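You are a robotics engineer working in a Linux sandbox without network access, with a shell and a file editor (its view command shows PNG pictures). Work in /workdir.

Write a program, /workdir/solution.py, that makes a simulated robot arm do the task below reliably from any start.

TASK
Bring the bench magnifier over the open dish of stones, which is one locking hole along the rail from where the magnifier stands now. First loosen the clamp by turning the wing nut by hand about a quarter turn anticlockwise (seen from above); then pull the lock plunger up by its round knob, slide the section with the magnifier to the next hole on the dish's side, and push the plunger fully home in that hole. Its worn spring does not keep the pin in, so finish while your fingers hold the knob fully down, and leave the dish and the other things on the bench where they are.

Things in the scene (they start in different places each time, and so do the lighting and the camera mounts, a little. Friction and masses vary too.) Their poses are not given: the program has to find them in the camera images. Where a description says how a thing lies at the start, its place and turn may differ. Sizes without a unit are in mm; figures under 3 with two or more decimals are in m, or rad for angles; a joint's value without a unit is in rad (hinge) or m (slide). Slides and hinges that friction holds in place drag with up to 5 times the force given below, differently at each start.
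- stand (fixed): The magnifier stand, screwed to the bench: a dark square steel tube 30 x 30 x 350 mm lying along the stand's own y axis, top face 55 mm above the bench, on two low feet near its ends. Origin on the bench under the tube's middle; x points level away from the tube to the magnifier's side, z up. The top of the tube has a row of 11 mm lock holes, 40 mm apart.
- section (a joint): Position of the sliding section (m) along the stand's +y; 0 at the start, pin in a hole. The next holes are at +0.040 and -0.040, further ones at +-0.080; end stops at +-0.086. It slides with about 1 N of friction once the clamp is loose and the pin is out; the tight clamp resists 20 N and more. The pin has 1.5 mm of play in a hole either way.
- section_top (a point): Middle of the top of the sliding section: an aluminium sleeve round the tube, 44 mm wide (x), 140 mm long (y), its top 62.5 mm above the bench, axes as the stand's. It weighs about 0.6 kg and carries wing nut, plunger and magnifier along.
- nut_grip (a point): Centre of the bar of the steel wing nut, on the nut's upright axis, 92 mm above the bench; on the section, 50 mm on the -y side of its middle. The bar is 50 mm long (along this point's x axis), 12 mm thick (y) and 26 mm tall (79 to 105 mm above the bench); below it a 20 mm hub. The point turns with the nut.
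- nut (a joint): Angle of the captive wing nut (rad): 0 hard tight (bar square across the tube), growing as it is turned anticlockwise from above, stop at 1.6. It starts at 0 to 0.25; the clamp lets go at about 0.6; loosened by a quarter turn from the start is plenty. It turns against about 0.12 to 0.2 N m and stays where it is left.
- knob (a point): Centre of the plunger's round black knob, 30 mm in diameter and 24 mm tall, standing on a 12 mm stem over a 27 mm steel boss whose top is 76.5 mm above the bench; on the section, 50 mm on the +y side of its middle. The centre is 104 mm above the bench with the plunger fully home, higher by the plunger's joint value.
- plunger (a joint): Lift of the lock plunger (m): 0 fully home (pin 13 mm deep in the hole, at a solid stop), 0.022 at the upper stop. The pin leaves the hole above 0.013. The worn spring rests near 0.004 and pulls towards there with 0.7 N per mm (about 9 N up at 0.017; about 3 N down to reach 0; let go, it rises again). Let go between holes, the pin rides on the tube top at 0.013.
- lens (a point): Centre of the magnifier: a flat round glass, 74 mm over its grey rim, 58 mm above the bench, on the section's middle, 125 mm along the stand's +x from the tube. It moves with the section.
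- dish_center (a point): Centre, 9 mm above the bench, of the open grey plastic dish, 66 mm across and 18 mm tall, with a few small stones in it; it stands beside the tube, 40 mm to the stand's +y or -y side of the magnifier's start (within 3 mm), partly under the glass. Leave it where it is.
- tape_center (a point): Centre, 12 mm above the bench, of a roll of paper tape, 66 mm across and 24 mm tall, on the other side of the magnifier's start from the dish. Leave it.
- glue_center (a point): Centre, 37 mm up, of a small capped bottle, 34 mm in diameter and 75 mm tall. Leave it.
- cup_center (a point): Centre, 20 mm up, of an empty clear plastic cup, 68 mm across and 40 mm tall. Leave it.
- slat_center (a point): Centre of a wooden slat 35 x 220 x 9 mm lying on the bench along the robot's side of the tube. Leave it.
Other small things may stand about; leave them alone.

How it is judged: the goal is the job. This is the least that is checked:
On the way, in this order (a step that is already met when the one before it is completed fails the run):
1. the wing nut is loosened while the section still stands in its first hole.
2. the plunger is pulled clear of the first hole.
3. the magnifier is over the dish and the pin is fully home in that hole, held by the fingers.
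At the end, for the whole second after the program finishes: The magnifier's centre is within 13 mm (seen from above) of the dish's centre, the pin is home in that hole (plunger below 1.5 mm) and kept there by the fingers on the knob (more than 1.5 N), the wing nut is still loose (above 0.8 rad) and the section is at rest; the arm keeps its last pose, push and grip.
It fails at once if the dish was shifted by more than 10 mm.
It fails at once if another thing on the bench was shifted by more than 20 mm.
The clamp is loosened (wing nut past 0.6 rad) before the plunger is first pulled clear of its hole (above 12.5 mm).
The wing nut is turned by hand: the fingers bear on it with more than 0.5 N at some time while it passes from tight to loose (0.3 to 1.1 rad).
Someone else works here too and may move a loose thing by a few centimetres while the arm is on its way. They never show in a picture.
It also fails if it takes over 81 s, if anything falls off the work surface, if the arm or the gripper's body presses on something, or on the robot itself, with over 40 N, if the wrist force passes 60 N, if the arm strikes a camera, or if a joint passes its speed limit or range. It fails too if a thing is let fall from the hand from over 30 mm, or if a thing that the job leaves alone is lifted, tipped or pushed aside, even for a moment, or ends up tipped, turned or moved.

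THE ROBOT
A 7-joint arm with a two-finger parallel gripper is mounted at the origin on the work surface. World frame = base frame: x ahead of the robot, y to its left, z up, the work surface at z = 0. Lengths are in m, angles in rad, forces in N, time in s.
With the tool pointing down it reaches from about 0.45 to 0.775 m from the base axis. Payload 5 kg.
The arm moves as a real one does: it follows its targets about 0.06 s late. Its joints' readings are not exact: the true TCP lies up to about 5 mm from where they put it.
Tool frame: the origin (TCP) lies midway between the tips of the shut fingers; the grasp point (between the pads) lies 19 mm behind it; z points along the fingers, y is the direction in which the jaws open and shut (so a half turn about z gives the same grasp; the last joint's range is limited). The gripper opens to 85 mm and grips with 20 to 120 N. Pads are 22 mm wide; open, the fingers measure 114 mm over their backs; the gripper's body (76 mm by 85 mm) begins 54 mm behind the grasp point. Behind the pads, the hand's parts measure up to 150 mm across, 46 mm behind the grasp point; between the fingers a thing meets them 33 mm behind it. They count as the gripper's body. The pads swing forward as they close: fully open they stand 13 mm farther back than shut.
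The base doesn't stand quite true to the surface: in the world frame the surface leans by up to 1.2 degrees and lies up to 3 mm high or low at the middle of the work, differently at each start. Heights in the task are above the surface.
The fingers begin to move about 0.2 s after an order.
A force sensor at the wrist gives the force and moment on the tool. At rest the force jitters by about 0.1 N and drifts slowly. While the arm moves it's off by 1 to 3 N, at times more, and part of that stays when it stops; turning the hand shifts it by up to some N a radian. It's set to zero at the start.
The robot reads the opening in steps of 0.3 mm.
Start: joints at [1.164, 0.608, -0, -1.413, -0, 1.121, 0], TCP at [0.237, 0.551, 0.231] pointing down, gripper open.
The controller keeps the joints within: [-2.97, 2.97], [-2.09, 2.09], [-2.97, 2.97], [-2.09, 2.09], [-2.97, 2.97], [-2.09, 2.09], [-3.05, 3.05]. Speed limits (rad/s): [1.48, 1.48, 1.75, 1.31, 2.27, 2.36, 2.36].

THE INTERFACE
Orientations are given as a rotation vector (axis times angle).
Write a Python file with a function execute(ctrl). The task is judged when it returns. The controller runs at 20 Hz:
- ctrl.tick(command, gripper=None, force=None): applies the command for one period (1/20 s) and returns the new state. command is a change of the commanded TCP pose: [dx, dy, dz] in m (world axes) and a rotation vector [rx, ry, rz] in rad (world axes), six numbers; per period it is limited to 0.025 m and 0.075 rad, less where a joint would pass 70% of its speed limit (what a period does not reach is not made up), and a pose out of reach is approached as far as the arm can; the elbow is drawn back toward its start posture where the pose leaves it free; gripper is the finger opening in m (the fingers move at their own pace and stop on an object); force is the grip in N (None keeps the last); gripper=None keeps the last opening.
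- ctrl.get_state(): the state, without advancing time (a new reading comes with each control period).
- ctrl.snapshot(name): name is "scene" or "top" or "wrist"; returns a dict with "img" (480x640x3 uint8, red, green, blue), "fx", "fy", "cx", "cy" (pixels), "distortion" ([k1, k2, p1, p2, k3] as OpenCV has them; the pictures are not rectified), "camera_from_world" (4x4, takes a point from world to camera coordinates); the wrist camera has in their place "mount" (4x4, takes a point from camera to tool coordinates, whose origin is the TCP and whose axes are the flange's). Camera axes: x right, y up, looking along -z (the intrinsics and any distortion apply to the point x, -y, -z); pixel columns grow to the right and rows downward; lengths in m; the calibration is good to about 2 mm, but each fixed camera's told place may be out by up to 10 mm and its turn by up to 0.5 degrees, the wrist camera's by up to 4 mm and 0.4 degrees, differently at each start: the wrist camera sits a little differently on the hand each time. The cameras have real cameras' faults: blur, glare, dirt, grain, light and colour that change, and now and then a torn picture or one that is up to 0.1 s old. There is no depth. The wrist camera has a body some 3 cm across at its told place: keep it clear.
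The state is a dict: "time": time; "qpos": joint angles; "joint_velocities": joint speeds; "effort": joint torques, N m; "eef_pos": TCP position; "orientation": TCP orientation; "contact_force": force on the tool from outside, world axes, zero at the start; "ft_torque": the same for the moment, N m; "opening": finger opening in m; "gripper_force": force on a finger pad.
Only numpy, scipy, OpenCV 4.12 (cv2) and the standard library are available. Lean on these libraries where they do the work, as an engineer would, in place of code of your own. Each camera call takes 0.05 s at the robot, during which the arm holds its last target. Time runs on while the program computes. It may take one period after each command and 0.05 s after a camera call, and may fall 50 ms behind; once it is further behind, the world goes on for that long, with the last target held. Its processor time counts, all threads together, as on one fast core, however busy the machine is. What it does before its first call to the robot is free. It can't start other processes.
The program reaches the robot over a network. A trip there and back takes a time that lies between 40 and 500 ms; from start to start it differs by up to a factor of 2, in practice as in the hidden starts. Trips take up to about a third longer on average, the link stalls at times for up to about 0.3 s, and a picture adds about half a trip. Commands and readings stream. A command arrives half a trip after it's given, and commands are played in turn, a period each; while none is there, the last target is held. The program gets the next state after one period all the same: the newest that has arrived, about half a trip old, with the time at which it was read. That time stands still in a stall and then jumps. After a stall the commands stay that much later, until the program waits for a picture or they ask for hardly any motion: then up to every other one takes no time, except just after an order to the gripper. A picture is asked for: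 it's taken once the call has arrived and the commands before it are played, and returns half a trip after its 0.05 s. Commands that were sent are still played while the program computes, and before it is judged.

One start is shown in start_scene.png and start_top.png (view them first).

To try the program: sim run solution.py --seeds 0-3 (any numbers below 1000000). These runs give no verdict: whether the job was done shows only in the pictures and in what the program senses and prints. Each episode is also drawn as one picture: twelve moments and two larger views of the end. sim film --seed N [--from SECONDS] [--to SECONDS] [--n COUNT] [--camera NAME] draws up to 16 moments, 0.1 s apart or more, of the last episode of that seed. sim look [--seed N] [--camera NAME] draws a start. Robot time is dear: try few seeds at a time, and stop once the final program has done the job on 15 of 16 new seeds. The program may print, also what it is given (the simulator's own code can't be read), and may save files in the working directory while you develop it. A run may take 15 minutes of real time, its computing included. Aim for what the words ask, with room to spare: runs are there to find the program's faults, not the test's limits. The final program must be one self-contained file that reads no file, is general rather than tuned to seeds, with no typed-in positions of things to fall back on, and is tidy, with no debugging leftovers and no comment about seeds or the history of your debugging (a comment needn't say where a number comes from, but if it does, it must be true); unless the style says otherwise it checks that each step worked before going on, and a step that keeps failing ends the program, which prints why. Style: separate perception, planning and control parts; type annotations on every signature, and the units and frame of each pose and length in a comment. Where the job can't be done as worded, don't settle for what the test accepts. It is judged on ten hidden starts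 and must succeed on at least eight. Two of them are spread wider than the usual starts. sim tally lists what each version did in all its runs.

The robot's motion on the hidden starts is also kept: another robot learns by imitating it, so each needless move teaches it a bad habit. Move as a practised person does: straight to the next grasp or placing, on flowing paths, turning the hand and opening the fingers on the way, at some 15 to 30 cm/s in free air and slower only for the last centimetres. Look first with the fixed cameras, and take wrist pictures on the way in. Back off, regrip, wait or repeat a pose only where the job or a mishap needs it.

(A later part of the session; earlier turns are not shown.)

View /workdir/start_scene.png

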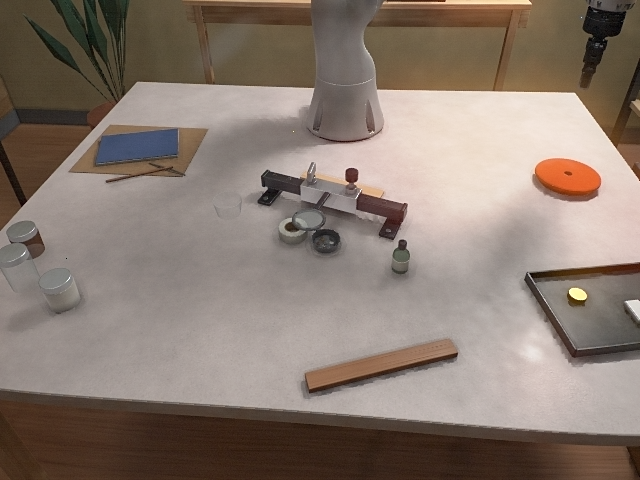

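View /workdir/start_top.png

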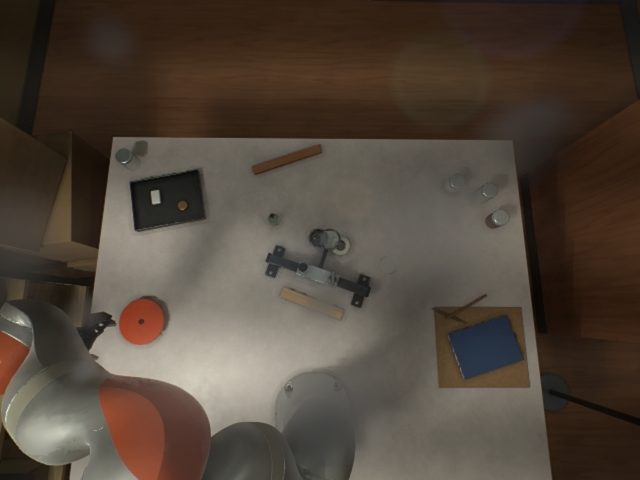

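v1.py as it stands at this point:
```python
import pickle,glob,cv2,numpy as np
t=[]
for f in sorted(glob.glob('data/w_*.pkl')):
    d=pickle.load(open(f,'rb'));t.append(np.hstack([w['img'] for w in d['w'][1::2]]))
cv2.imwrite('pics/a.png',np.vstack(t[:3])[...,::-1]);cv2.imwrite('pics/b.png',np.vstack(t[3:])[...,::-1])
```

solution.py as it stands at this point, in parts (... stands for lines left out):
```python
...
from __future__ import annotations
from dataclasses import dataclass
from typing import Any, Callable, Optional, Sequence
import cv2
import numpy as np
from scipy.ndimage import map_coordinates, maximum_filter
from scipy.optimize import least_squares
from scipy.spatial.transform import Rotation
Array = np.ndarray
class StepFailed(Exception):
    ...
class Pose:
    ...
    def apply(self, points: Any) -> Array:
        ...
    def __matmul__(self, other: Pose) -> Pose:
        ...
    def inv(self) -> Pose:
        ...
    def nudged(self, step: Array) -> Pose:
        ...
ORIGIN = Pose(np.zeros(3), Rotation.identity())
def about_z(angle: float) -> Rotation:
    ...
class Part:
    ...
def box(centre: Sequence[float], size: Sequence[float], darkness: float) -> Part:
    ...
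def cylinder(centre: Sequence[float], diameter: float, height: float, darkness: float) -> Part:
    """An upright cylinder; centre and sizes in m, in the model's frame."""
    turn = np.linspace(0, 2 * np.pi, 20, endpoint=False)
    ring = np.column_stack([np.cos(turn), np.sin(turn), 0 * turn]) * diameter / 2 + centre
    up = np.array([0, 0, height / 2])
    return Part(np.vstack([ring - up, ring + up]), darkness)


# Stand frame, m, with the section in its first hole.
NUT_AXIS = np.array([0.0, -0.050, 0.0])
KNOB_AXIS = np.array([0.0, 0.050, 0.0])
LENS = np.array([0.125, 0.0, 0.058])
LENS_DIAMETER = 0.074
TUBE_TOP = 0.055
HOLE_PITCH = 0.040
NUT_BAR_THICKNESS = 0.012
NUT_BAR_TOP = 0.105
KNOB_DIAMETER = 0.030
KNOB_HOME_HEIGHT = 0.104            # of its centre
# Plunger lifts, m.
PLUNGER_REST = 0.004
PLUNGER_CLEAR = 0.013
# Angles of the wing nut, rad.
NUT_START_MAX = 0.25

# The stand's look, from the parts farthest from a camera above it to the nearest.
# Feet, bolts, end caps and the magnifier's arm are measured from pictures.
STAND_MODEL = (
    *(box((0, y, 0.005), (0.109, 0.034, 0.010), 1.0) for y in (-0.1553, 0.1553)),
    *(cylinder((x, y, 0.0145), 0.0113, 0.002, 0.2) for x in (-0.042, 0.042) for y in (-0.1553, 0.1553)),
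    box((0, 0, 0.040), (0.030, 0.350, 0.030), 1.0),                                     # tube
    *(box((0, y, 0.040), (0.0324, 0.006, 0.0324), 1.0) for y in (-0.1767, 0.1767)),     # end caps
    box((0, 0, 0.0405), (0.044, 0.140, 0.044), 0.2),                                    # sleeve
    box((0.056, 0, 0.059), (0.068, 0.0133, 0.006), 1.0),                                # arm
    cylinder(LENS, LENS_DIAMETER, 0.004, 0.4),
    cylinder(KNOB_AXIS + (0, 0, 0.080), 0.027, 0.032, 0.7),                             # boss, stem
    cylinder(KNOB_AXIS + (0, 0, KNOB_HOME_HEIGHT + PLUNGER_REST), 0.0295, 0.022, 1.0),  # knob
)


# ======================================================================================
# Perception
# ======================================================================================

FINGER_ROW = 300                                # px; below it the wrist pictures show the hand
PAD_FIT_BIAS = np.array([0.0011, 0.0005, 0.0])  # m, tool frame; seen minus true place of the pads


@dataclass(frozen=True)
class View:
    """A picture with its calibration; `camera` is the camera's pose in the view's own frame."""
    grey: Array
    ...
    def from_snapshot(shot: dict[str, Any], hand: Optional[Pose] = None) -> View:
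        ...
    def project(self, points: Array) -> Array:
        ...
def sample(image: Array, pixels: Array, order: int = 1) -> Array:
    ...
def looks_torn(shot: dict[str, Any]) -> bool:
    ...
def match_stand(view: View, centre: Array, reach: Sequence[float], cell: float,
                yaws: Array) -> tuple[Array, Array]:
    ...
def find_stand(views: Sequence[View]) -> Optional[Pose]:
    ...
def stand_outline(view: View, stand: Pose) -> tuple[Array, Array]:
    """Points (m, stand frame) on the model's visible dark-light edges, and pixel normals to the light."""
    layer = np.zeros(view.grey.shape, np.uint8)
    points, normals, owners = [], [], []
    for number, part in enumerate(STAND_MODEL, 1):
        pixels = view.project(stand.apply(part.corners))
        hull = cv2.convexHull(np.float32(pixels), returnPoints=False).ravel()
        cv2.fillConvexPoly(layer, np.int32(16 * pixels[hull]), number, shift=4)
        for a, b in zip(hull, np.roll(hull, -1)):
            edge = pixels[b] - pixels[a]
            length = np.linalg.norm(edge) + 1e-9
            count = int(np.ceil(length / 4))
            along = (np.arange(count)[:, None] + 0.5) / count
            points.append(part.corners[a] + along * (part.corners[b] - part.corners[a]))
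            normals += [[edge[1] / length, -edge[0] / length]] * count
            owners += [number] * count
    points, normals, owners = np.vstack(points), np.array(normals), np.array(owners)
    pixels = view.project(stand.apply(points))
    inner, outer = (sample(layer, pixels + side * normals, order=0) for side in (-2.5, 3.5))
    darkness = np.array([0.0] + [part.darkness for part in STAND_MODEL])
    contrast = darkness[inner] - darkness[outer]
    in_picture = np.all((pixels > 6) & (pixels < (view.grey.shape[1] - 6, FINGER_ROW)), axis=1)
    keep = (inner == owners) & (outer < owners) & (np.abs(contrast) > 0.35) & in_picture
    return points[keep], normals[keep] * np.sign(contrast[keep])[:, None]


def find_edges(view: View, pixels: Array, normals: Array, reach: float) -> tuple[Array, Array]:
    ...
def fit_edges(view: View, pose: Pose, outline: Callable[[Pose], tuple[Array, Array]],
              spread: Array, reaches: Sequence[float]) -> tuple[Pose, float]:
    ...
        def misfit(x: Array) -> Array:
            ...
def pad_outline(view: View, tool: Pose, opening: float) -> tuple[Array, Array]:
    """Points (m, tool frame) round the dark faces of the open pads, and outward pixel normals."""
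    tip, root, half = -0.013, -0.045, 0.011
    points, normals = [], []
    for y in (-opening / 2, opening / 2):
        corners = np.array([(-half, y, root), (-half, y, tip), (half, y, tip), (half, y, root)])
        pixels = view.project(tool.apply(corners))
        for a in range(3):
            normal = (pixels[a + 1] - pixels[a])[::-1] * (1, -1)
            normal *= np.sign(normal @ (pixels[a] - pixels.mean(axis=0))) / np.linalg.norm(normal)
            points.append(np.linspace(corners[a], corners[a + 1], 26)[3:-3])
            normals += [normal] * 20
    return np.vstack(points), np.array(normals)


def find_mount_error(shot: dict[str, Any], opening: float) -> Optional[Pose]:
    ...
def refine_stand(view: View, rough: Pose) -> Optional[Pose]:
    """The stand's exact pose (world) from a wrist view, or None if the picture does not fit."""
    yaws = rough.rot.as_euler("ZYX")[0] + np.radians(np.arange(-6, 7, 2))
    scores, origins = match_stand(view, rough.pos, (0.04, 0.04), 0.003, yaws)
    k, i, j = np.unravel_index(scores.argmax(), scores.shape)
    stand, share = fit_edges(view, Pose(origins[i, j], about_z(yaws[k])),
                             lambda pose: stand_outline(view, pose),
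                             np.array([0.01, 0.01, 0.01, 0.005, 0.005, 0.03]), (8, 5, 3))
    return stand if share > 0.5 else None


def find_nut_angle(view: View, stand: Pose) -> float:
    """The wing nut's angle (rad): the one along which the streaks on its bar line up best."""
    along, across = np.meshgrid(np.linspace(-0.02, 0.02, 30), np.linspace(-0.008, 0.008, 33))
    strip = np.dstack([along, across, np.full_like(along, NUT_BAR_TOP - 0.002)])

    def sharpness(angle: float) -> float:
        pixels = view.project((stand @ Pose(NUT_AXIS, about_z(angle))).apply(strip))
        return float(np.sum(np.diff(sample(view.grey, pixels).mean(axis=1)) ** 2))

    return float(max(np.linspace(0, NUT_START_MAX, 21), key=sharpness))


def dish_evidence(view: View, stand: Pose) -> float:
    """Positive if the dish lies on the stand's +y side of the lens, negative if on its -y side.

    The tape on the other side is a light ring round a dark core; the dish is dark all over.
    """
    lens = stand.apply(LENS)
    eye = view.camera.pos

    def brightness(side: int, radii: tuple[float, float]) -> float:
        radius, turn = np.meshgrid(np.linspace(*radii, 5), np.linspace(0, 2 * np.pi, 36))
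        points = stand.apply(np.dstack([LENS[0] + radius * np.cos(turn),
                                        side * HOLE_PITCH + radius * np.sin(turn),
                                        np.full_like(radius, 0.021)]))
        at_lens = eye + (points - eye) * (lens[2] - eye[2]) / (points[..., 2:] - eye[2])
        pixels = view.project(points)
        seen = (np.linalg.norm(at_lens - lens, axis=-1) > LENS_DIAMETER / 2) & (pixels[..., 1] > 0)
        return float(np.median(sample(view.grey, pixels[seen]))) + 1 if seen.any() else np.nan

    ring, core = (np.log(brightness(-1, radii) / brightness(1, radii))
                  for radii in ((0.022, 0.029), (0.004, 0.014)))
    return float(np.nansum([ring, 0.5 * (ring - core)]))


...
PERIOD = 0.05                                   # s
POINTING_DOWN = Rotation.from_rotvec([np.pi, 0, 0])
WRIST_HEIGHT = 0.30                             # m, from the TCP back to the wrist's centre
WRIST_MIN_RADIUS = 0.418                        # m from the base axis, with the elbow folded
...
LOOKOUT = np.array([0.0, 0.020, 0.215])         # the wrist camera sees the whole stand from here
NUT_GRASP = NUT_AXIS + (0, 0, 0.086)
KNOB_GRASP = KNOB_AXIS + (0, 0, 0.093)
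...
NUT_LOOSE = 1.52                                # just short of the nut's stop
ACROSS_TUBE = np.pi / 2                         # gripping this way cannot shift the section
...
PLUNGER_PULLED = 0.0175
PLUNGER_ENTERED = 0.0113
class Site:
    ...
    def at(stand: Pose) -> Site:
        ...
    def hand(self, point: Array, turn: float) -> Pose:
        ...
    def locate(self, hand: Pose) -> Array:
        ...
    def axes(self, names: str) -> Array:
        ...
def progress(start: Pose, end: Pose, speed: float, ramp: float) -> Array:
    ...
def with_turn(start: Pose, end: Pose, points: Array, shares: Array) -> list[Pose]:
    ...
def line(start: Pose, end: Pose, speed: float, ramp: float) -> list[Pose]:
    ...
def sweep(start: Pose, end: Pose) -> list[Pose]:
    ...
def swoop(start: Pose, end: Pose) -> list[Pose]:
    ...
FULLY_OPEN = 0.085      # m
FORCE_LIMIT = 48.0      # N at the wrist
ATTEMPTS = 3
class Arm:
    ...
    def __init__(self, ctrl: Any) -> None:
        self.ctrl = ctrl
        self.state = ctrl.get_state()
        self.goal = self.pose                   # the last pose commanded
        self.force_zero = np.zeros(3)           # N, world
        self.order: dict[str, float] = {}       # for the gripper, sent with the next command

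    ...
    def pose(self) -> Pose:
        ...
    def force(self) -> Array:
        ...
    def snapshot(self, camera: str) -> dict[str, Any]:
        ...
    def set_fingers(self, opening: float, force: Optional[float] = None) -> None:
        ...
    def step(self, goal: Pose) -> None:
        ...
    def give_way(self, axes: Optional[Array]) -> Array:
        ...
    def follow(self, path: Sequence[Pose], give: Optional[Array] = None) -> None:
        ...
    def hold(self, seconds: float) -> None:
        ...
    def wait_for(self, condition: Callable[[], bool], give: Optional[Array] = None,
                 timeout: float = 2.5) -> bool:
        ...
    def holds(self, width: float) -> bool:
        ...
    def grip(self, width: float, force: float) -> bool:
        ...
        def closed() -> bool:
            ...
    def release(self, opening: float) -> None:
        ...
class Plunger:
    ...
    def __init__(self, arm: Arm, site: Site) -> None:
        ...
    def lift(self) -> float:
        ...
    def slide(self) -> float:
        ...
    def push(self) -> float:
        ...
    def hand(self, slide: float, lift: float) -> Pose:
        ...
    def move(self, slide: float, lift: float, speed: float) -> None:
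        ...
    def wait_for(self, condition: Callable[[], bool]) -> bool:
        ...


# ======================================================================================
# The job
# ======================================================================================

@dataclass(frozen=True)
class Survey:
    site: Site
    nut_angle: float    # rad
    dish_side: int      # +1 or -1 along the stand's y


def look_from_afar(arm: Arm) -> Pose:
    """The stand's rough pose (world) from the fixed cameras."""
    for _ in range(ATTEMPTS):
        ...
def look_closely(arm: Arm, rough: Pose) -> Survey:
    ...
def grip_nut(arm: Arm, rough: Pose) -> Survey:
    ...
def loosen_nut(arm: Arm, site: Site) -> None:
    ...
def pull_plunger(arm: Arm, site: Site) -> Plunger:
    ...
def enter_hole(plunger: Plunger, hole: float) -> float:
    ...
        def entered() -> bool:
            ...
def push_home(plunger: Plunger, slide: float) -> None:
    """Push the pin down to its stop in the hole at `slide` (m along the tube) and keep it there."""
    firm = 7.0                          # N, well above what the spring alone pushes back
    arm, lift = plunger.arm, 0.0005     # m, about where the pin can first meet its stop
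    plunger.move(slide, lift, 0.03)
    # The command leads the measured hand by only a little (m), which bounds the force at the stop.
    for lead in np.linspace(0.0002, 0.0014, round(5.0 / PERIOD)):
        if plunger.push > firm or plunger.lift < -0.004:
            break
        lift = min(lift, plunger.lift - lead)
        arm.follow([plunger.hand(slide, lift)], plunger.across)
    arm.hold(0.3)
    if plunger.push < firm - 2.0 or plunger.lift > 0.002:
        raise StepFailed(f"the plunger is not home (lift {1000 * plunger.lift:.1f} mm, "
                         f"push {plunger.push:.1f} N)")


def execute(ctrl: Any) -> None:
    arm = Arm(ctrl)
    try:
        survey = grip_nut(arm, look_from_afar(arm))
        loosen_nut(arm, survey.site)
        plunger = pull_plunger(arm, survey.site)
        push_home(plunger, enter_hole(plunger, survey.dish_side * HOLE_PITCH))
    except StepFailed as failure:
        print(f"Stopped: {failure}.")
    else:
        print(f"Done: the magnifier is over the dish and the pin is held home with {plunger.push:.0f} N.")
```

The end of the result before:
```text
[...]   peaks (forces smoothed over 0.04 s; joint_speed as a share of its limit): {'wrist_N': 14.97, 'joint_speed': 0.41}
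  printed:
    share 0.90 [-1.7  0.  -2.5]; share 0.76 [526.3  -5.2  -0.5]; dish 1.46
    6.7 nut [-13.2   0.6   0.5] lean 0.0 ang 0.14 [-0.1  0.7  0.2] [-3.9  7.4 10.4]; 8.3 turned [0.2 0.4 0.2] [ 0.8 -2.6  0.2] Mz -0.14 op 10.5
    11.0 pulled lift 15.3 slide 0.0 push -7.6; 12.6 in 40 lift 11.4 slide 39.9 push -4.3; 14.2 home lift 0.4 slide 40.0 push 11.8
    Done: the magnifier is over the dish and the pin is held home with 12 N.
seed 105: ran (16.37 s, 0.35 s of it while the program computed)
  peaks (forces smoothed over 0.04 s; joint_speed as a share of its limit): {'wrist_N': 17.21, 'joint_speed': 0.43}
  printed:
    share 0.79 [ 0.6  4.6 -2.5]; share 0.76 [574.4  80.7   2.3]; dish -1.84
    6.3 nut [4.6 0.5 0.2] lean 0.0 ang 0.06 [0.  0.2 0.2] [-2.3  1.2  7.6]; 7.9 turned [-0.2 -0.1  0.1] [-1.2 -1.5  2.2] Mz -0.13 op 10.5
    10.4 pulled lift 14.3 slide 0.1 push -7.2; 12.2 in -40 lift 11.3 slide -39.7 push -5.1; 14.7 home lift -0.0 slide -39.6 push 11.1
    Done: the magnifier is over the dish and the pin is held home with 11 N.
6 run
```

```bash
cd /workdir; cat > pl.py <<'E'
import pickle,glob,numpy as np,cv2
from scipy.spatial.transform import Rotation as R
im=np.full((900,1400,3),255,np.uint8)
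for n,f in enumerate(sorted(glob.glob('data/r_*'))[-4:]):
    d=pickle.load(open(f,'rb'));S={s['time']:s for _,_,s in d['log']};t=np.array(sorted(S));S=[S[k] for k in t]
    p=np.array([s['eef_pos'] for s in S]);r=R.from_rotvec([s['orientation'] for s in S])
    v=np.linalg.norm(np.diff(p,axis=0),axis=1)/np.diff(t);w=(r[1:]*r[:-1].inv()).magnitude()/np.diff(t)
    for y,c in((v*600,(0,0,255)),(w*60,(0,160,0)),(np.array([s['opening'] for s in S[1:]])*1500,(255,0,0)),(np.array([np.linalg.norm(s['contact_force']) for s in S[1:]])*4,(0,0,0))):
        cv2.polylines(im,[np.int32(np.c_[t[1:]*80,215+220*n-y])],False,c,1,cv2.LINE_AA)
for s in range(17): cv2.putText(im,str(s),(s*80,895),0,.5,(0,0,0))
cv2.imwrite('pics/a.png',im)
E
python3 pl.py; ls pics | tail -8; cp $(ls -t pics/film_*_105.png | head -1) pics/b.png
```

View /workdir/pics/a.png

View /workdir/pics/b.png

```text
film_32_102.png
film_32_103.png
film_32_104.png
film_32_105.png
look_1.png
look_2.png
look_3.png
look_4.png
```

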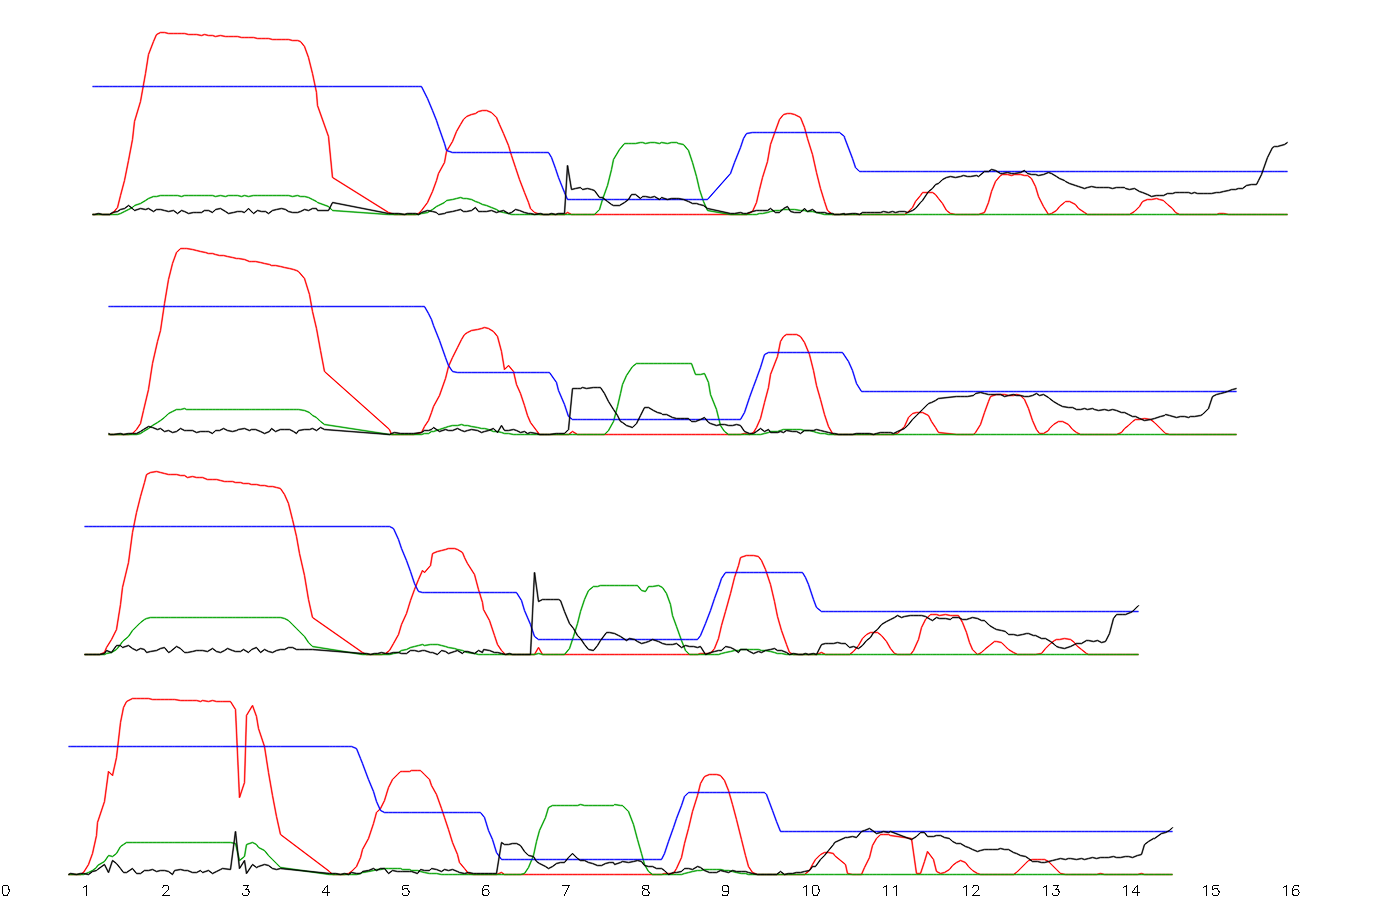

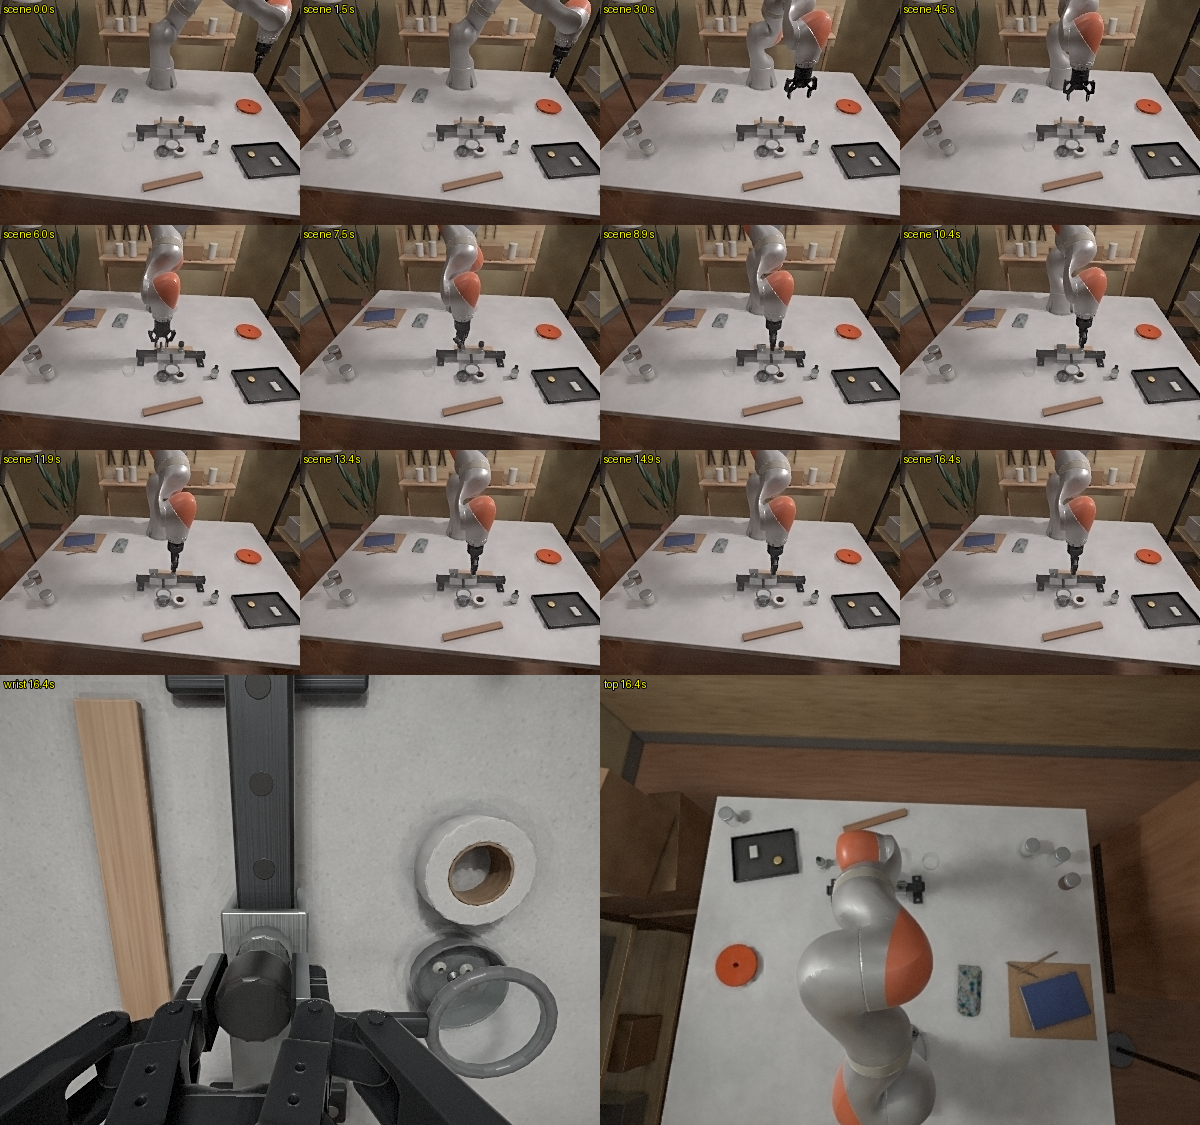

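```bash
cd /workdir; python3 - <<'E'
s=open('solution.py').read()
s=s.replace("[0.0011, 0.0005, 0.0]","[0.0011, 0.0002, 0.0]").replace("np.linspace(0.0002, 0.0014,","np.linspace(0.0003, 0.0016,")
s=s.replace('''        print(f"Done: the magnifier is over the dish and the pin is held home with {plunger.push:.0f} N.")
''','''        print(f"Done: slid {1000 * plunger.slide:+.1f} mm to the dish; the pin is held home "
              f"(lift {1000 * plunger.lift:.1f} mm) with {plunger.push:.0f} N.")
''')
s=s.replace('''class Survey:
''','''class Survey:
    """What the wrist camera found."""
''')
s=s.replace("self.goal = self.pose                   # the last pose commanded","self.goal = self.pose                   # the last tool pose commanded (world)")
s=s.replace("# Stand frame, m, with the section in its first hole.","# Places (stand frame, with the section in its first hole) and sizes, m.")
s=s.replace("# The stand's look, from the parts farthest from a camera above it to the nearest.","# The stand's look (m, stand frame), from the parts farthest from a camera above it to the nearest.")
s=s.replace("""    def brightness(side: int, radii: tuple[float, float]) -> float:
""","""    def brightness(side: int, radii: tuple[float, float]) -> float:
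        \"\"\"Grey level between two radii (m) round that side's place, where the lens does not cover it.\"\"\"
""")
s=s.replace("""    The tape on the other side is a light ring round a dark core; the dish is dark all over.
""","""    `stand` is in the world frame. The tape on the other side is a light ring round a dark core;
    the dish is dark all over.
""")
s=s.replace('''"""The wing nut's angle (rad): the one along which the streaks on its bar line up best."""''','''"""The wing nut's angle (rad) on `stand` (world): where the streaks on its bar line up best."""''')
s=s.replace('''    """Points (m, stand frame) on the model's visible dark-light edges, and pixel normals to the light."""''','''    """Points (m, stand frame) on the visible edges of `stand` (world), and pixel normals to the light."""''')
s=s.replace('''    """Points (m, tool frame) round the dark faces of the open pads, and outward pixel normals."""
    tip, root, half = -0.013, -0.045, 0.011
''','''    """Points (m, tool frame) round the dark faces of the open pads, and outward pixel normals.

    `tool` is the tool's pose in the view's frame and `opening` the gap between the pads (m).
    """
    tip, root, half = -0.013, -0.045, 0.011     # m: the span used along tool z, half a pad's width
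''')
s=s.replace('''"""The stand's exact pose (world) from a wrist view, or None if the picture does not fit."""''','''"""The stand's exact pose near `rough` (both world) from a wrist view; None if it does not fit."""''')
open('solution.py','w').write(s)
E
cat solution.py; sim run solution.py --seeds 200-207 | grep -v -e drawn -e printed:
```

```text
"""Move the bench magnifier one locking hole along its rail, over the dish of stones.

Units are m, rad, N and s unless a name or comment says otherwise. Frames:
  world   the robot's base, z up.
  stand   origin on the bench under the tube's middle, x to the magnifier, y along the tube, z up.
  tool    origin at the TCP, z along the fingers, y the direction in which the jaws move.
  camera  OpenCV's: x right, y down, z ahead.
"""
from __future__ import annotations

from dataclasses import dataclass
from typing import Any, Callable, Optional, Sequence

import cv2
import numpy as np
from scipy.ndimage import map_coordinates, maximum_filter
from scipy.optimize import least_squares
from scipy.spatial.transform import Rotation

Array = np.ndarray


class StepFailed(Exception):
    """A step did not work and cannot be put right."""


# ======================================================================================
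# Geometry
# ======================================================================================

@dataclass(frozen=True)
class Pose:
    """A child frame in a parent frame: its origin (m) and its turn."""
    pos: Array
    rot: Rotation

    def apply(self, points: Any) -> Array:
        """Points (..., 3), m, from the child frame to the parent frame."""
        return np.asarray(points) @ self.rot.as_matrix().T + self.pos

    def __matmul__(self, other: Pose) -> Pose:
        return Pose(self.apply(other.pos), self.rot * other.rot)

    def inv(self) -> Pose:
        return Pose(-self.rot.inv().apply(self.pos), self.rot.inv())

    def nudged(self, step: Array) -> Pose:
        """This pose after a shift (m) and a rotation vector (rad) in its own axes."""
        return self @ Pose(step[:3], Rotation.from_rotvec(step[3:]))


ORIGIN = Pose(np.zeros(3), Rotation.identity())


def about_z(angle: float) -> Rotation:
    return Rotation.from_rotvec([0.0, 0.0, angle])


@dataclass(frozen=True)
class Part:
    """A convex solid: corners (n, 3) in m in its model's frame, and darkness (bench 0, black 1)."""
    corners: Array
    darkness: float


def box(centre: Sequence[float], size: Sequence[float], darkness: float) -> Part:
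    """An axis-aligned box; centre and size in m, in the model's frame."""
    signs = np.array([[x, y, z] for x in (-1, 1) for y in (-1, 1) for z in (-1, 1)])
    return Part(np.array(centre) + signs * np.array(size) / 2, darkness)


def cylinder(centre: Sequence[float], diameter: float, height: float, darkness: float) -> Part:
    """An upright cylinder; centre and sizes in m, in the model's frame."""
    turn = np.linspace(0, 2 * np.pi, 20, endpoint=False)
    ring = np.column_stack([np.cos(turn), np.sin(turn), 0 * turn]) * diameter / 2 + centre
    up = np.array([0, 0, height / 2])
    return Part(np.vstack([ring - up, ring + up]), darkness)


# Places (stand frame, with the section in its first hole) and sizes, m.
NUT_AXIS = np.array([0.0, -0.050, 0.0])
KNOB_AXIS = np.array([0.0, 0.050, 0.0])
LENS = np.array([0.125, 0.0, 0.058])
LENS_DIAMETER = 0.074
TUBE_TOP = 0.055
HOLE_PITCH = 0.040
NUT_BAR_THICKNESS = 0.012
NUT_BAR_TOP = 0.105
KNOB_DIAMETER = 0.030
KNOB_HOME_HEIGHT = 0.104            # of its centre
# Plunger lifts, m.
PLUNGER_REST = 0.004
PLUNGER_CLEAR = 0.013
# Angles of the wing nut, rad.
NUT_START_MAX = 0.25

# The stand's look (m, stand frame), from the parts farthest from a camera above it to the nearest.
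# Feet, bolts, end caps and the magnifier's arm are measured from pictures.
STAND_MODEL = (
    *(box((0, y, 0.005), (0.109, 0.034, 0.010), 1.0) for y in (-0.1553, 0.1553)),
    *(cylinder((x, y, 0.0145), 0.0113, 0.002, 0.2) for x in (-0.042, 0.042) for y in (-0.1553, 0.1553)),
    box((0, 0, 0.040), (0.030, 0.350, 0.030), 1.0),                                     # tube
    *(box((0, y, 0.040), (0.0324, 0.006, 0.0324), 1.0) for y in (-0.1767, 0.1767)),     # end caps
    box((0, 0, 0.0405), (0.044, 0.140, 0.044), 0.2),                                    # sleeve
    box((0.056, 0, 0.059), (0.068, 0.0133, 0.006), 1.0),                                # arm
    cylinder(LENS, LENS_DIAMETER, 0.004, 0.4),
    cylinder(KNOB_AXIS + (0, 0, 0.080), 0.027, 0.032, 0.7),                             # boss, stem
    cylinder(KNOB_AXIS + (0, 0, KNOB_HOME_HEIGHT + PLUNGER_REST), 0.0295, 0.022, 1.0),  # knob
)


# ======================================================================================
# Perception
# ======================================================================================

FINGER_ROW = 300                                # px; below it the wrist pictures show the hand
PAD_FIT_BIAS = np.array([0.0011, 0.0002, 0.0])  # m, tool frame; seen minus true place of the pads


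@dataclass(frozen=True)
class View:
    """A picture with its calibration; `camera` is the camera's pose in the view's own frame."""
    grey: Array
    matrix: Array
    distortion: Array
    camera: Pose

    @staticmethod
    def from_snapshot(shot: dict[str, Any], hand: Optional[Pose] = None) -> View:
        """A fixed camera's view is in the world frame; the wrist's in the parent frame of `hand`."""
        told = shot["mount"] if hand is not None else np.linalg.inv(shot["camera_from_world"])
        camera = Pose(told[:3, 3], Rotation.from_matrix(told[:3, :3] * [1, -1, -1]))
        grey = cv2.cvtColor(shot["img"], cv2.COLOR_RGB2GRAY).astype(np.float32)
        matrix = np.array([[shot["fx"], 0, shot["cx"]], [0, shot["fy"], shot["cy"]], [0, 0, 1]])
        return View(cv2.GaussianBlur(grey, (0, 0), 0.8), matrix,
                    np.asarray(shot["distortion"], float),
                    camera if hand is None else hand @ camera)

    def project(self, points: Array) -> Array:
        """Pixels (..., 2) of points (..., 3), m, in the view's frame."""
        local = self.camera.inv().apply(points).reshape(-1, 3)
        # Far outside the picture the distortion polynomial would fold points back into it.
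        local[:, 2] = np.maximum(local[:, 2], np.hypot(local[:, 0], local[:, 1]) / 1.1)
        pixels, _ = cv2.projectPoints(local, np.zeros(3), np.zeros(3), self.matrix, self.distortion)
        return pixels.reshape(*points.shape[:-1], 2)


def sample(image: Array, pixels: Array, order: int = 1) -> Array:
    """A one-channel image's values at pixels (..., 2)."""
    return map_coordinates(image, [pixels[..., 1], pixels[..., 0]], order=order, mode="nearest")


def looks_torn(shot: dict[str, Any]) -> bool:
    """Whether upright edges break off between two rows of a wrist picture."""
    grey = cv2.blur(cv2.cvtColor(shot["img"], cv2.COLOR_RGB2GRAY).astype(np.float32), (5, 1))
    jumps = np.abs(np.diff(grey[:, 4:] - grey[:, :-4], axis=0)).mean(axis=1)
    return bool(np.any(jumps[2:-2] > 1.8 * np.maximum(np.maximum(jumps[:-4], jumps[4:]), 0.1)))


def match_stand(view: View, centre: Array, reach: Sequence[float], cell: float,
                yaws: Array) -> tuple[Array, Array]:
    """Correlate the stand's model with a bird's-eye copy of the view.

    Tries `yaws` (rad) and origins within `reach` (x, y) of `centre` on a grid of `cell`
    (m, world). Returns the scores [yaw, i, j] and the origins [i, j, xyz] (m, world).
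    """
    half = round(0.21 / cell)
    xs, ys = (cell * np.arange(-n, n + 1) for n in np.int32(np.array(reach) / cell) + half)
    grid = np.stack(np.meshgrid(xs, ys, [0.0], indexing="ij"), -1)[:, :, 0] + centre
    plan = sample(view.grey, view.project(grid + (0, 0, TUBE_TOP)))
    bench = cv2.morphologyEx(plan, cv2.MORPH_CLOSE, np.ones((round(0.1 / cell),) * 2))
    darkness = 1 - plan / (bench + 1)
    eye = view.camera.pos - centre
    scores = []
    for yaw in yaws:
        template = np.zeros((2 * half + 1,) * 2, np.float32)
        turn = about_z(yaw).as_matrix()
        for part in STAND_MODEL:
            rays = part.corners @ turn.T - eye
            on_plan = eye + rays * (TUBE_TOP - eye[2]) / rays[:, 2:]
            hull = cv2.convexHull(np.int32(16 * (on_plan[:, 1::-1] / cell + half)))
            cv2.fillConvexPoly(template, hull, part.darkness, shift=4)
        template = cv2.GaussianBlur(template, (0, 0), 1) - cv2.GaussianBlur(template, (0, 0), 5)
        scores.append(cv2.matchTemplate(darkness, template, cv2.TM_CCOEFF_NORMED))
    return np.array(scores), grid[half:-half, half:-half]


def find_stand(views: Sequence[View]) -> Optional[Pose]:
    """The stand's rough pose (world) from the fixed cameras, or None if nothing matches."""
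    yaws = np.radians(np.arange(-92, 93, 4))
    maps = [match_stand(v, np.array([0.57, 0, 0]), (0.26, 0.36), 0.004, yaws) for v in views]
    origins = maps[0][1]
    # The cameras may disagree by a few cells, so each votes with its best score nearby.
    slack = 3
    votes = np.mean([maximum_filter(s, (1, 2 * slack + 1, 2 * slack + 1)) for s, _ in maps], axis=0)
    k, i, j = np.unravel_index(votes.argmax(), votes.shape)
    if votes[k, i, j] < 0.3:
        return None
    near = np.s_[max(i - slack, 0):i + slack + 1, max(j - slack, 0):j + slack + 1]
    peaks = [origins[near].reshape(-1, 3)[s[k][near].argmax()] for s, _ in maps]
    return Pose(np.mean(peaks, axis=0), about_z(yaws[k]))


def stand_outline(view: View, stand: Pose) -> tuple[Array, Array]:
    """Points (m, stand frame) on the visible edges of `stand` (world), and pixel normals to the light."""
    layer = np.zeros(view.grey.shape, np.uint8)
    points, normals, owners = [], [], []
    for number, part in enumerate(STAND_MODEL, 1):
        pixels = view.project(stand.apply(part.corners))
        hull = cv2.convexHull(np.float32(pixels), returnPoints=False).ravel()
        cv2.fillConvexPoly(layer, np.int32(16 * pixels[hull]), number, shift=4)
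        for a, b in zip(hull, np.roll(hull, -1)):
            edge = pixels[b] - pixels[a]
            length = np.linalg.norm(edge) + 1e-9
            count = int(np.ceil(length / 4))
            along = (np.arange(count)[:, None] + 0.5) / count
            points.append(part.corners[a] + along * (part.corners[b] - part.corners[a]))
            normals += [[edge[1] / length, -edge[0] / length]] * count
            owners += [number] * count
    points, normals, owners = np.vstack(points), np.array(normals), np.array(owners)
    pixels = view.project(stand.apply(points))
    inner, outer = (sample(layer, pixels + side * normals, order=0) for side in (-2.5, 3.5))
    darkness = np.array([0.0] + [part.darkness for part in STAND_MODEL])
    contrast = darkness[inner] - darkness[outer]
    in_picture = np.all((pixels > 6) & (pixels < (view.grey.shape[1] - 6, FINGER_ROW)), axis=1)
    keep = (inner == owners) & (outer < owners) & (np.abs(contrast) > 0.35) & in_picture
    return points[keep], normals[keep] * np.sign(contrast[keep])[:, None]


def find_edges(view: View, pixels: Array, normals: Array, reach: float) -> tuple[Array, Array]:
    """The steepest rise in brightness within `reach` px along each normal, and whether it is clear."""
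    steps = np.arange(-reach - 1, reach + 1.01, 0.25)
    profile = sample(view.grey, pixels[:, None] + steps[:, None] * normals[:, None])
    rise = profile[:, 8:] - profile[:, :-8]
    best = rise.argmax(axis=1)
    clear = (rise.max(axis=1) > 0.05 * np.median(view.grey)) & (best > 0) & (best < rise.shape[1] - 1)
    return pixels + steps[4 + best, None] * normals, clear


def fit_edges(view: View, pose: Pose, outline: Callable[[Pose], tuple[Array, Array]],
              spread: Array, reaches: Sequence[float]) -> tuple[Pose, float]:
    """Move a model from `pose` (view's frame) until its outline lies on the picture's edges.

    `spread` is how far it is expected to be out (m and rad, in its own axes); `reaches` are the
    search widths (px) of the rounds. Returns the pose and the share of the outline that fits.
    """
    guess = np.zeros(7)     # the step in units of `spread`, then how far blur moves the edges (px)
    share = 0.0
    for reach in reaches:
        now = pose.nudged(guess[:6] * spread)
        points, normals = outline(now)
        edges, clear = find_edges(view, view.project(now.apply(points)), normals, reach)
        if clear.sum() < 20:
            return pose, 0.0

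        def misfit(x: Array) -> Array:
            pixels = view.project(pose.nudged(x[:6] * spread).apply(points[clear]))
            gaps = np.sum((pixels - edges[clear]) * normals[clear], axis=1) + x[6]
            return np.concatenate([gaps, x])

        result = least_squares(misfit, guess, loss="soft_l1", f_scale=reach / 6, max_nfev=8)
        guess = result.x
        share = np.sum(np.abs(result.fun[:-7]) < 1.5) / len(points)
    return pose.nudged(guess[:6] * spread), float(share)


def pad_outline(view: View, tool: Pose, opening: float) -> tuple[Array, Array]:
    """Points (m, tool frame) round the dark faces of the open pads, and outward pixel normals.

    `tool` is the tool's pose in the view's frame and `opening` the gap between the pads (m).
    """
    tip, root, half = -0.013, -0.045, 0.011     # m: the span used along tool z, half a pad's width
    points, normals = [], []
    for y in (-opening / 2, opening / 2):
        corners = np.array([(-half, y, root), (-half, y, tip), (half, y, tip), (half, y, root)])
        pixels = view.project(tool.apply(corners))
        for a in range(3):
            normal = (pixels[a + 1] - pixels[a])[::-1] * (1, -1)
            normal *= np.sign(normal @ (pixels[a] - pixels.mean(axis=0))) / np.linalg.norm(normal)
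            points.append(np.linspace(corners[a], corners[a + 1], 26)[3:-3])
            normals += [normal] * 20
    return np.vstack(points), np.array(normals)


def find_mount_error(shot: dict[str, Any], opening: float) -> Optional[Pose]:
    """The correction (tool frame) to the wrist camera's told mount, from a picture of the open pads."""
    view = View.from_snapshot(shot, ORIGIN)
    seen, share = fit_edges(view, ORIGIN, lambda tool: pad_outline(view, tool, opening),
                            np.array([0.002] * 3 + [1e-4] * 3), (16, 8, 4, 3))
    seen = Pose(seen.pos - PAD_FIT_BIAS, seen.rot)
    return seen.inv() if share > 0.5 and np.linalg.norm(seen.pos) < 0.007 else None


def refine_stand(view: View, rough: Pose) -> Optional[Pose]:
    """The stand's exact pose near `rough` (both world) from a wrist view; None if it does not fit."""
    yaws = rough.rot.as_euler("ZYX")[0] + np.radians(np.arange(-6, 7, 2))
    scores, origins = match_stand(view, rough.pos, (0.04, 0.04), 0.003, yaws)
    k, i, j = np.unravel_index(scores.argmax(), scores.shape)
    stand, share = fit_edges(view, Pose(origins[i, j], about_z(yaws[k])),
                             lambda pose: stand_outline(view, pose),
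                             np.array([0.01, 0.01, 0.01, 0.005, 0.005, 0.03]), (8, 5, 3))
    return stand if share > 0.5 else None


def find_nut_angle(view: View, stand: Pose) -> float:
    """The wing nut's angle (rad) on `stand` (world): where the streaks on its bar line up best."""
    along, across = np.meshgrid(np.linspace(-0.02, 0.02, 30), np.linspace(-0.008, 0.008, 33))
< truncated lines 308-415 >
...[Pose]:
    """A free-air move between tool poses (world), bowed round the base so as to stay in reach."""
    shares = progress(start, end, 0.28, 0.6)
    polar = [(np.hypot(x, y), np.arctan2(y, x), z) for x, y, z in (start.pos, end.pos)]
    radius, bearing, z = (a + shares * (b - a) for a, b in zip(*polar))
    points = np.column_stack([radius * np.cos(bearing), radius * np.sin(bearing), z])
    return with_turn(start, end, points, shares)


def swoop(start: Pose, end: Pose) -> list[Pose]:
    """A curve between tool poses (world) that arrives from straight above, already turned."""
    shares = progress(start, end, 0.18, 0.7)
    corner = end.pos + (0, 0, 0.7 * (start.pos[2] - end.pos[2]))
    s = shares[:, None]
    points = (1 - s) ** 2 * start.pos + 2 * s * (1 - s) * corner + s ** 2 * end.pos
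    return with_turn(start, end, points, 1 - (1 - shares) ** 2)


# ======================================================================================
# Control
# ======================================================================================

FULLY_OPEN = 0.085      # m
FORCE_LIMIT = 48.0      # N at the wrist
ATTEMPTS = 3


class Arm:
    """Streams tool poses (world) to the robot and keeps its newest, delayed, readings."""

    def __init__(self, ctrl: Any) -> None:
        self.ctrl = ctrl
        self.state = ctrl.get_state()
        self.goal = self.pose                   # the last tool pose commanded (world)
        self.force_zero = np.zeros(3)           # N, world
        self.order: dict[str, float] = {}       # for the gripper, sent with the next command

    @property
    def pose(self) -> Pose:
        """The measured tool pose (world)."""
        return Pose(np.array(self.state["eef_pos"]), Rotation.from_rotvec(self.state["orientation"]))

    @property
    def force(self) -> Array:
        """The force on the tool (N, world)."""
        return self.state["contact_force"] - self.force_zero

    def snapshot(self, camera: str) -> dict[str, Any]:
        shot = self.ctrl.snapshot(camera)
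        self.state = self.ctrl.get_state()
        return shot

    def set_fingers(self, opening: float, force: Optional[float] = None) -> None:
        """Order an opening (m) and a grip (N) along with the next command."""
        self.order = {"gripper": opening} if force is None else {"gripper": opening, "force": force}

    def step(self, goal: Pose) -> None:
        """Command a tool pose (world) for one period; relax and give up if the force is too high."""
        overloaded = np.linalg.norm(self.force) > FORCE_LIMIT
        if overloaded:
            goal = self.pose
        change = np.concatenate([goal.pos - self.goal.pos, (goal.rot * self.goal.rot.inv()).as_rotvec()])
        self.state = self.ctrl.tick(change, **self.order)
        self.goal, self.order = goal, {}
        if overloaded:
            raise StepFailed("the hand met too much resistance")

    def give_way(self, axes: Optional[Array]) -> Array:
        """A shift (m, world) of the command towards where the held part keeps the hand along `axes`.

        Unlike force feedback on so stiff an arm, this is stable however late the readings are.
        """
        return np.zeros(3) if axes is None else 0.3 * axes.T @ axes @ (self.pose.pos - self.goal.pos)

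    def follow(self, path: Sequence[Pose], give: Optional[Array] = None) -> None:
        """Play tool poses (world), giving way along the axes `give`, in which they do not move."""
        shift = np.zeros(3)
        for pose in path:
            shift += self.give_way(give)
            self.step(Pose(pose.pos + shift, pose.rot))

    def hold(self, seconds: float) -> None:
        self.follow([self.goal] * round(seconds / PERIOD))

    def wait_for(self, condition: Callable[[], bool], give: Optional[Array] = None,
                 timeout: float = 2.5) -> bool:
        """Hold still until the readings meet `condition`; False if `timeout` (s) passes first."""
        for _ in range(round(timeout / PERIOD)):
            if condition():
                return True
            self.follow([self.goal], give)
        return False

    def holds(self, width: float) -> bool:
        """Whether the fingers are pressing on something about `width` (m) wide."""
        return self.state["gripper_force"] > 12 and abs(self.state["opening"] - width) < 0.004

    def grip(self, width: float, force: float) -> bool:
        """Close with `force` (N) on a part `width` (m) wide, zeroing the force just before the touch."""
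        self.set_fingers(0.0, force)

        def closed() -> bool:
            if self.state["opening"] > width + 0.008:
                self.force_zero = np.array(self.state["contact_force"])
            return self.state["gripper_force"] > 0.7 * force and self.holds(width)

        return self.wait_for(closed)

    def release(self, opening: float) -> None:
        """Open to `opening` (m), staying put only until the pads are off the part."""
        self.set_fingers(opening)
        self.hold(0.25)


class Plunger:
    """The plunger, held by its knob; lifts and slides (m) are counted from where it was gripped."""

    def __init__(self, arm: Arm, site: Site) -> None:
        self.arm, self.site = arm, site
        self.home = site.locate(arm.pose) - (0, 0, PLUNGER_REST)    # TCP, m, stand frame
        self.across = site.axes("x")

    @property
    def lift(self) -> float:
        return float(self.site.locate(self.arm.pose)[2] - self.home[2])

    @property
    def slide(self) -> float:
        return float(self.site.locate(self.arm.pose)[1] - self.home[1])

    @property
    def push(self) -> float:
        """How hard the fingers push the knob down (N); negative when they pull."""
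        return float(self.site.axes("z")[0] @ self.arm.force)

    def hand(self, slide: float, lift: float) -> Pose:
        """The tool pose (world) for a slide and a lift (m)."""
        x = self.site.locate(self.arm.goal)[0]
        return self.site.hand(np.array([x, self.home[1] + slide, self.home[2] + lift]), ACROSS_TUBE)

    def move(self, slide: float, lift: float, speed: float) -> None:
        """Go straight to a slide and a lift (m) at `speed` (m/s)."""
        self.arm.follow(line(self.arm.goal, self.hand(slide, lift), speed, 0.25), self.across)

    def wait_for(self, condition: Callable[[], bool]) -> bool:
        return self.arm.wait_for(condition, self.across)


# ======================================================================================
# The job
# ======================================================================================

@dataclass(frozen=True)
class Survey:
    """What the wrist camera found."""
    site: Site
    nut_angle: float    # rad
    dish_side: int      # +1 or -1 along the stand's y


def look_from_afar(arm: Arm) -> Pose:
    """The stand's rough pose (world) from the fixed cameras."""
    for _ in range(ATTEMPTS):
        stand = find_stand([View.from_snapshot(arm.snapshot(name)) for name in ("top", "scene")])
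        if stand is not None:
            return stand
    raise StepFailed("the fixed cameras do not show the stand")


def look_closely(arm: Arm, rough: Pose) -> Survey:
    """Go to the lookout over the stand's `rough` pose (world) and survey it with the wrist camera."""
    trouble = ""
    # A second picture gets over a passing fault; another viewpoint (m, stand frame) over glare or dirt.
    for aside in ((0, 0, 0), (0.0, -0.035, 0.020), (0.0, 0.035, 0.035)):
        arm.follow(sweep(arm.goal, Site.at(rough).hand(LOOKOUT + aside, 0.0)))
        arm.hold(0.15)
        for _ in range(2):
            shot = arm.snapshot("wrist")
            if looks_torn(shot):
                shot = arm.snapshot("wrist")
            arm.goal = arm.pose
            correction = find_mount_error(shot, arm.state["opening"])
            if correction is None:
                trouble = "the fingers"
                continue
            view = View.from_snapshot(shot, arm.pose @ correction)
            stand = refine_stand(view, rough)
            if stand is None:
                trouble = "the stand"
                continue
            evidence = dish_evidence(view, stand)
            if abs(evidence) > 0.3:
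                return Survey(Site.at(stand), find_nut_angle(view, stand), int(np.sign(evidence)))
            trouble = "which side the dish is on"
    raise StepFailed(f"the wrist camera cannot make out {trouble}")


def grip_nut(arm: Arm, rough: Pose) -> Survey:
    """Survey the stand near its `rough` pose (world) on the way in and grip the wing nut's bar."""
    for _ in range(ATTEMPTS):
        survey = look_closely(arm, rough)
        lookout = arm.goal
        arm.set_fingers(0.042)
        arm.follow(swoop(lookout, survey.site.hand(NUT_GRASP, survey.nut_angle)))
        if arm.grip(NUT_BAR_THICKNESS, 80.0):
            return survey
        arm.release(FULLY_OPEN)
        arm.follow(swoop(lookout, arm.goal)[::-1])
    raise StepFailed("the fingers keep missing the wing nut")


def loosen_nut(arm: Arm, site: Site) -> None:
    """Turn the gripped nut loose, letting its axis guide the hand."""
    loose = site.hand(site.locate(arm.goal), NUT_LOOSE)
    arm.follow(line(arm.goal, loose, 0.1, 0.35), site.axes("xyz"))
    turned = arm.wait_for(lambda: (loose.rot * arm.pose.rot.inv()).magnitude() < 0.25, site.axes("xyz"))
    # Had the bar stayed behind, it would have wedged the fingers apart.
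    if not (turned and arm.holds(NUT_BAR_THICKNESS)):
        raise StepFailed("the wing nut did not turn with the hand")


def pull_plunger(arm: Arm, site: Site) -> Plunger:
    """Glide from the nut along the tube to the knob, grip it and pull the pin clear."""
    grasp = KNOB_GRASP + (site.locate(arm.goal)[0], 0, 0)   # the nut has centred the hand over the tube
    for force in (40.0, 70.0, 100.0):
        arm.release(0.055)
        arm.follow(line(arm.goal, site.hand(grasp, ACROSS_TUBE), 0.18, 0.45))
        if not arm.grip(KNOB_DIAMETER, force):
            continue
        plunger = Plunger(arm, site)
        plunger.move(0.0, PLUNGER_PULLED, 0.04)
        # The spring's pull shows that the knob has come up with the fingers.
        if plunger.wait_for(lambda: plunger.lift > PLUNGER_CLEAR + 0.001 and plunger.push < -5.0):
            return plunger
        plunger.move(0.0, PLUNGER_REST, 0.04)
    raise StepFailed("the plunger does not come up with the fingers")


def enter_hole(plunger: Plunger, hole: float) -> float:
    """Slide to the hole at `hole` (m along the tube) and dip the pin in; returns the slide (m)."""
    for offset in (0.0, 0.002, -0.002, 0.004, -0.004):
        slide = hole + np.sign(hole) * offset
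        plunger.move(slide, PLUNGER_PULLED, 0.07)
        # So shallow a dip is harmless if the pin lands on the tube instead.
        plunger.move(slide, PLUNGER_ENTERED, 0.03)

        def entered() -> bool:
            return (abs(plunger.slide - slide) < 0.0015 and plunger.lift < PLUNGER_ENTERED + 0.0002
                    and plunger.push < -1.0)

        plunger.wait_for(lambda: entered() or plunger.push > 4.0)
        if entered():
            return slide
        plunger.move(slide, PLUNGER_PULLED, 0.03)
        if not plunger.wait_for(lambda: plunger.lift > PLUNGER_CLEAR + 0.001):
            break
    raise StepFailed("the pin does not find the next hole")


def push_home(plunger: Plunger, slide: float) -> None:
    """Push the pin down to its stop in the hole at `slide` (m along the tube) and keep it there."""
    firm = 7.0                          # N, well above what the spring alone pushes back
    arm, lift = plunger.arm, 0.0005     # m, about where the pin can first meet its stop
    plunger.move(slide, lift, 0.03)
    # The command leads the measured hand by only a little (m), which bounds the force at the stop.
    for lead in np.linspace(0.0003, 0.0016, round(5.0 / PERIOD)):
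        if plunger.push > firm or plunger.lift < -0.004:
            break
        lift = min(lift, plunger.lift - lead)
        arm.follow([plunger.hand(slide, lift)], plunger.across)
    arm.hold(0.3)
    if plunger.push < firm - 2.0 or plunger.lift > 0.002:
        raise StepFailed(f"the plunger is not home (lift {1000 * plunger.lift:.1f} mm, "
                         f"push {plunger.push:.1f} N)")


def execute(ctrl: Any) -> None:
    arm = Arm(ctrl)
    try:
        survey = grip_nut(arm, look_from_afar(arm))
        loosen_nut(arm, survey.site)
        plunger = pull_plunger(arm, survey.site)
        push_home(plunger, enter_hole(plunger, survey.dish_side * HOLE_PITCH))
    except StepFailed as failure:
        print(f"Stopped: {failure}.")
    else:
        print(f"Done: slid {1000 * plunger.slide:+.1f} mm to the dish; the pin is held home "
              f"(lift {1000 * plunger.lift:.1f} mm) with {plunger.push:.0f} N.")
seed 200: ran (17.07 s, 0.62 s of it while the program computed)
  peaks (forces smoothed over 0.04 s; joint_speed as a share of its limit): {'wrist_N': 24.17, 'joint_speed': 0.4}
    Done: slid +40.0 mm to the dish; the pin is held home (lift -0.4 mm) with 16 N.
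seed 201: ran (16.3 s, 0.51 s of it while the program computed)
  peaks (forces smoothed over 0.04 s; joint_speed as a share of its limit): {'wrist_N': 21.79, 'joint_speed': 0.41}
    Done: slid +40.1 mm to the dish; the pin is held home (lift -0.0 mm) with 20 N.
seed 202: ran (15.36 s, 0.42 s of it while the program computed)
  peaks (forces smoothed over 0.04 s; joint_speed as a share of its limit): {'wrist_N': 16.1, 'joint_speed': 0.42}
    Done: slid -39.9 mm to the dish; the pin is held home (lift 0.3 mm) with 15 N.
seed 203: ran (16.0 s, 0.61 s of it while the program computed)
  peaks (forces smoothed over 0.04 s; joint_speed as a share of its limit): {'wrist_N': 15.56, 'joint_speed': 0.43}
    Done: slid +40.1 mm to the dish; the pin is held home (lift 0.2 mm) with 10 N.
seed 204: ran (16.37 s, 0.6 s of it while the program computed)
  peaks (forces smoothed over 0.04 s; joint_speed as a share of its limit): {'wrist_N': 17.82, 'joint_speed': 0.44}
    Done: slid +40.0 mm to the dish; the pin is held home (lift -0.3 mm) with 18 N.
seed 205: ran (16.63 s, 0.61 s of it while the program computed)
  peaks (forces smoothed over 0.04 s; joint_speed as a share of its limit): {'wrist_N': 15.71, 'joint_speed': 0.39}
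    Done: slid +40.0 mm to the dish; the pin is held home (lift 0.2 mm) with 12 N.
seed 206: ran (15.65 s, 0.62 s of it while the program computed)
  peaks (forces smoothed over 0.04 s; joint_speed as a share of its limit): {'wrist_N': 15.27, 'joint_speed': 0.42}
    Done: slid -39.8 mm to the dish; the pin is held home (lift -0.1 mm) with 15 N.
seed 207: ran (17.02 s, 0.47 s of it while the program computed)
  peaks (forces smoothed over 0.04 s; joint_speed as a share of its limit): {'wrist_N': 13.72, 'joint_speed': 0.43}
    Done: slid -39.9 mm to the dish; the pin is held home (lift 0.3 mm) with 11 N.
8 run
```

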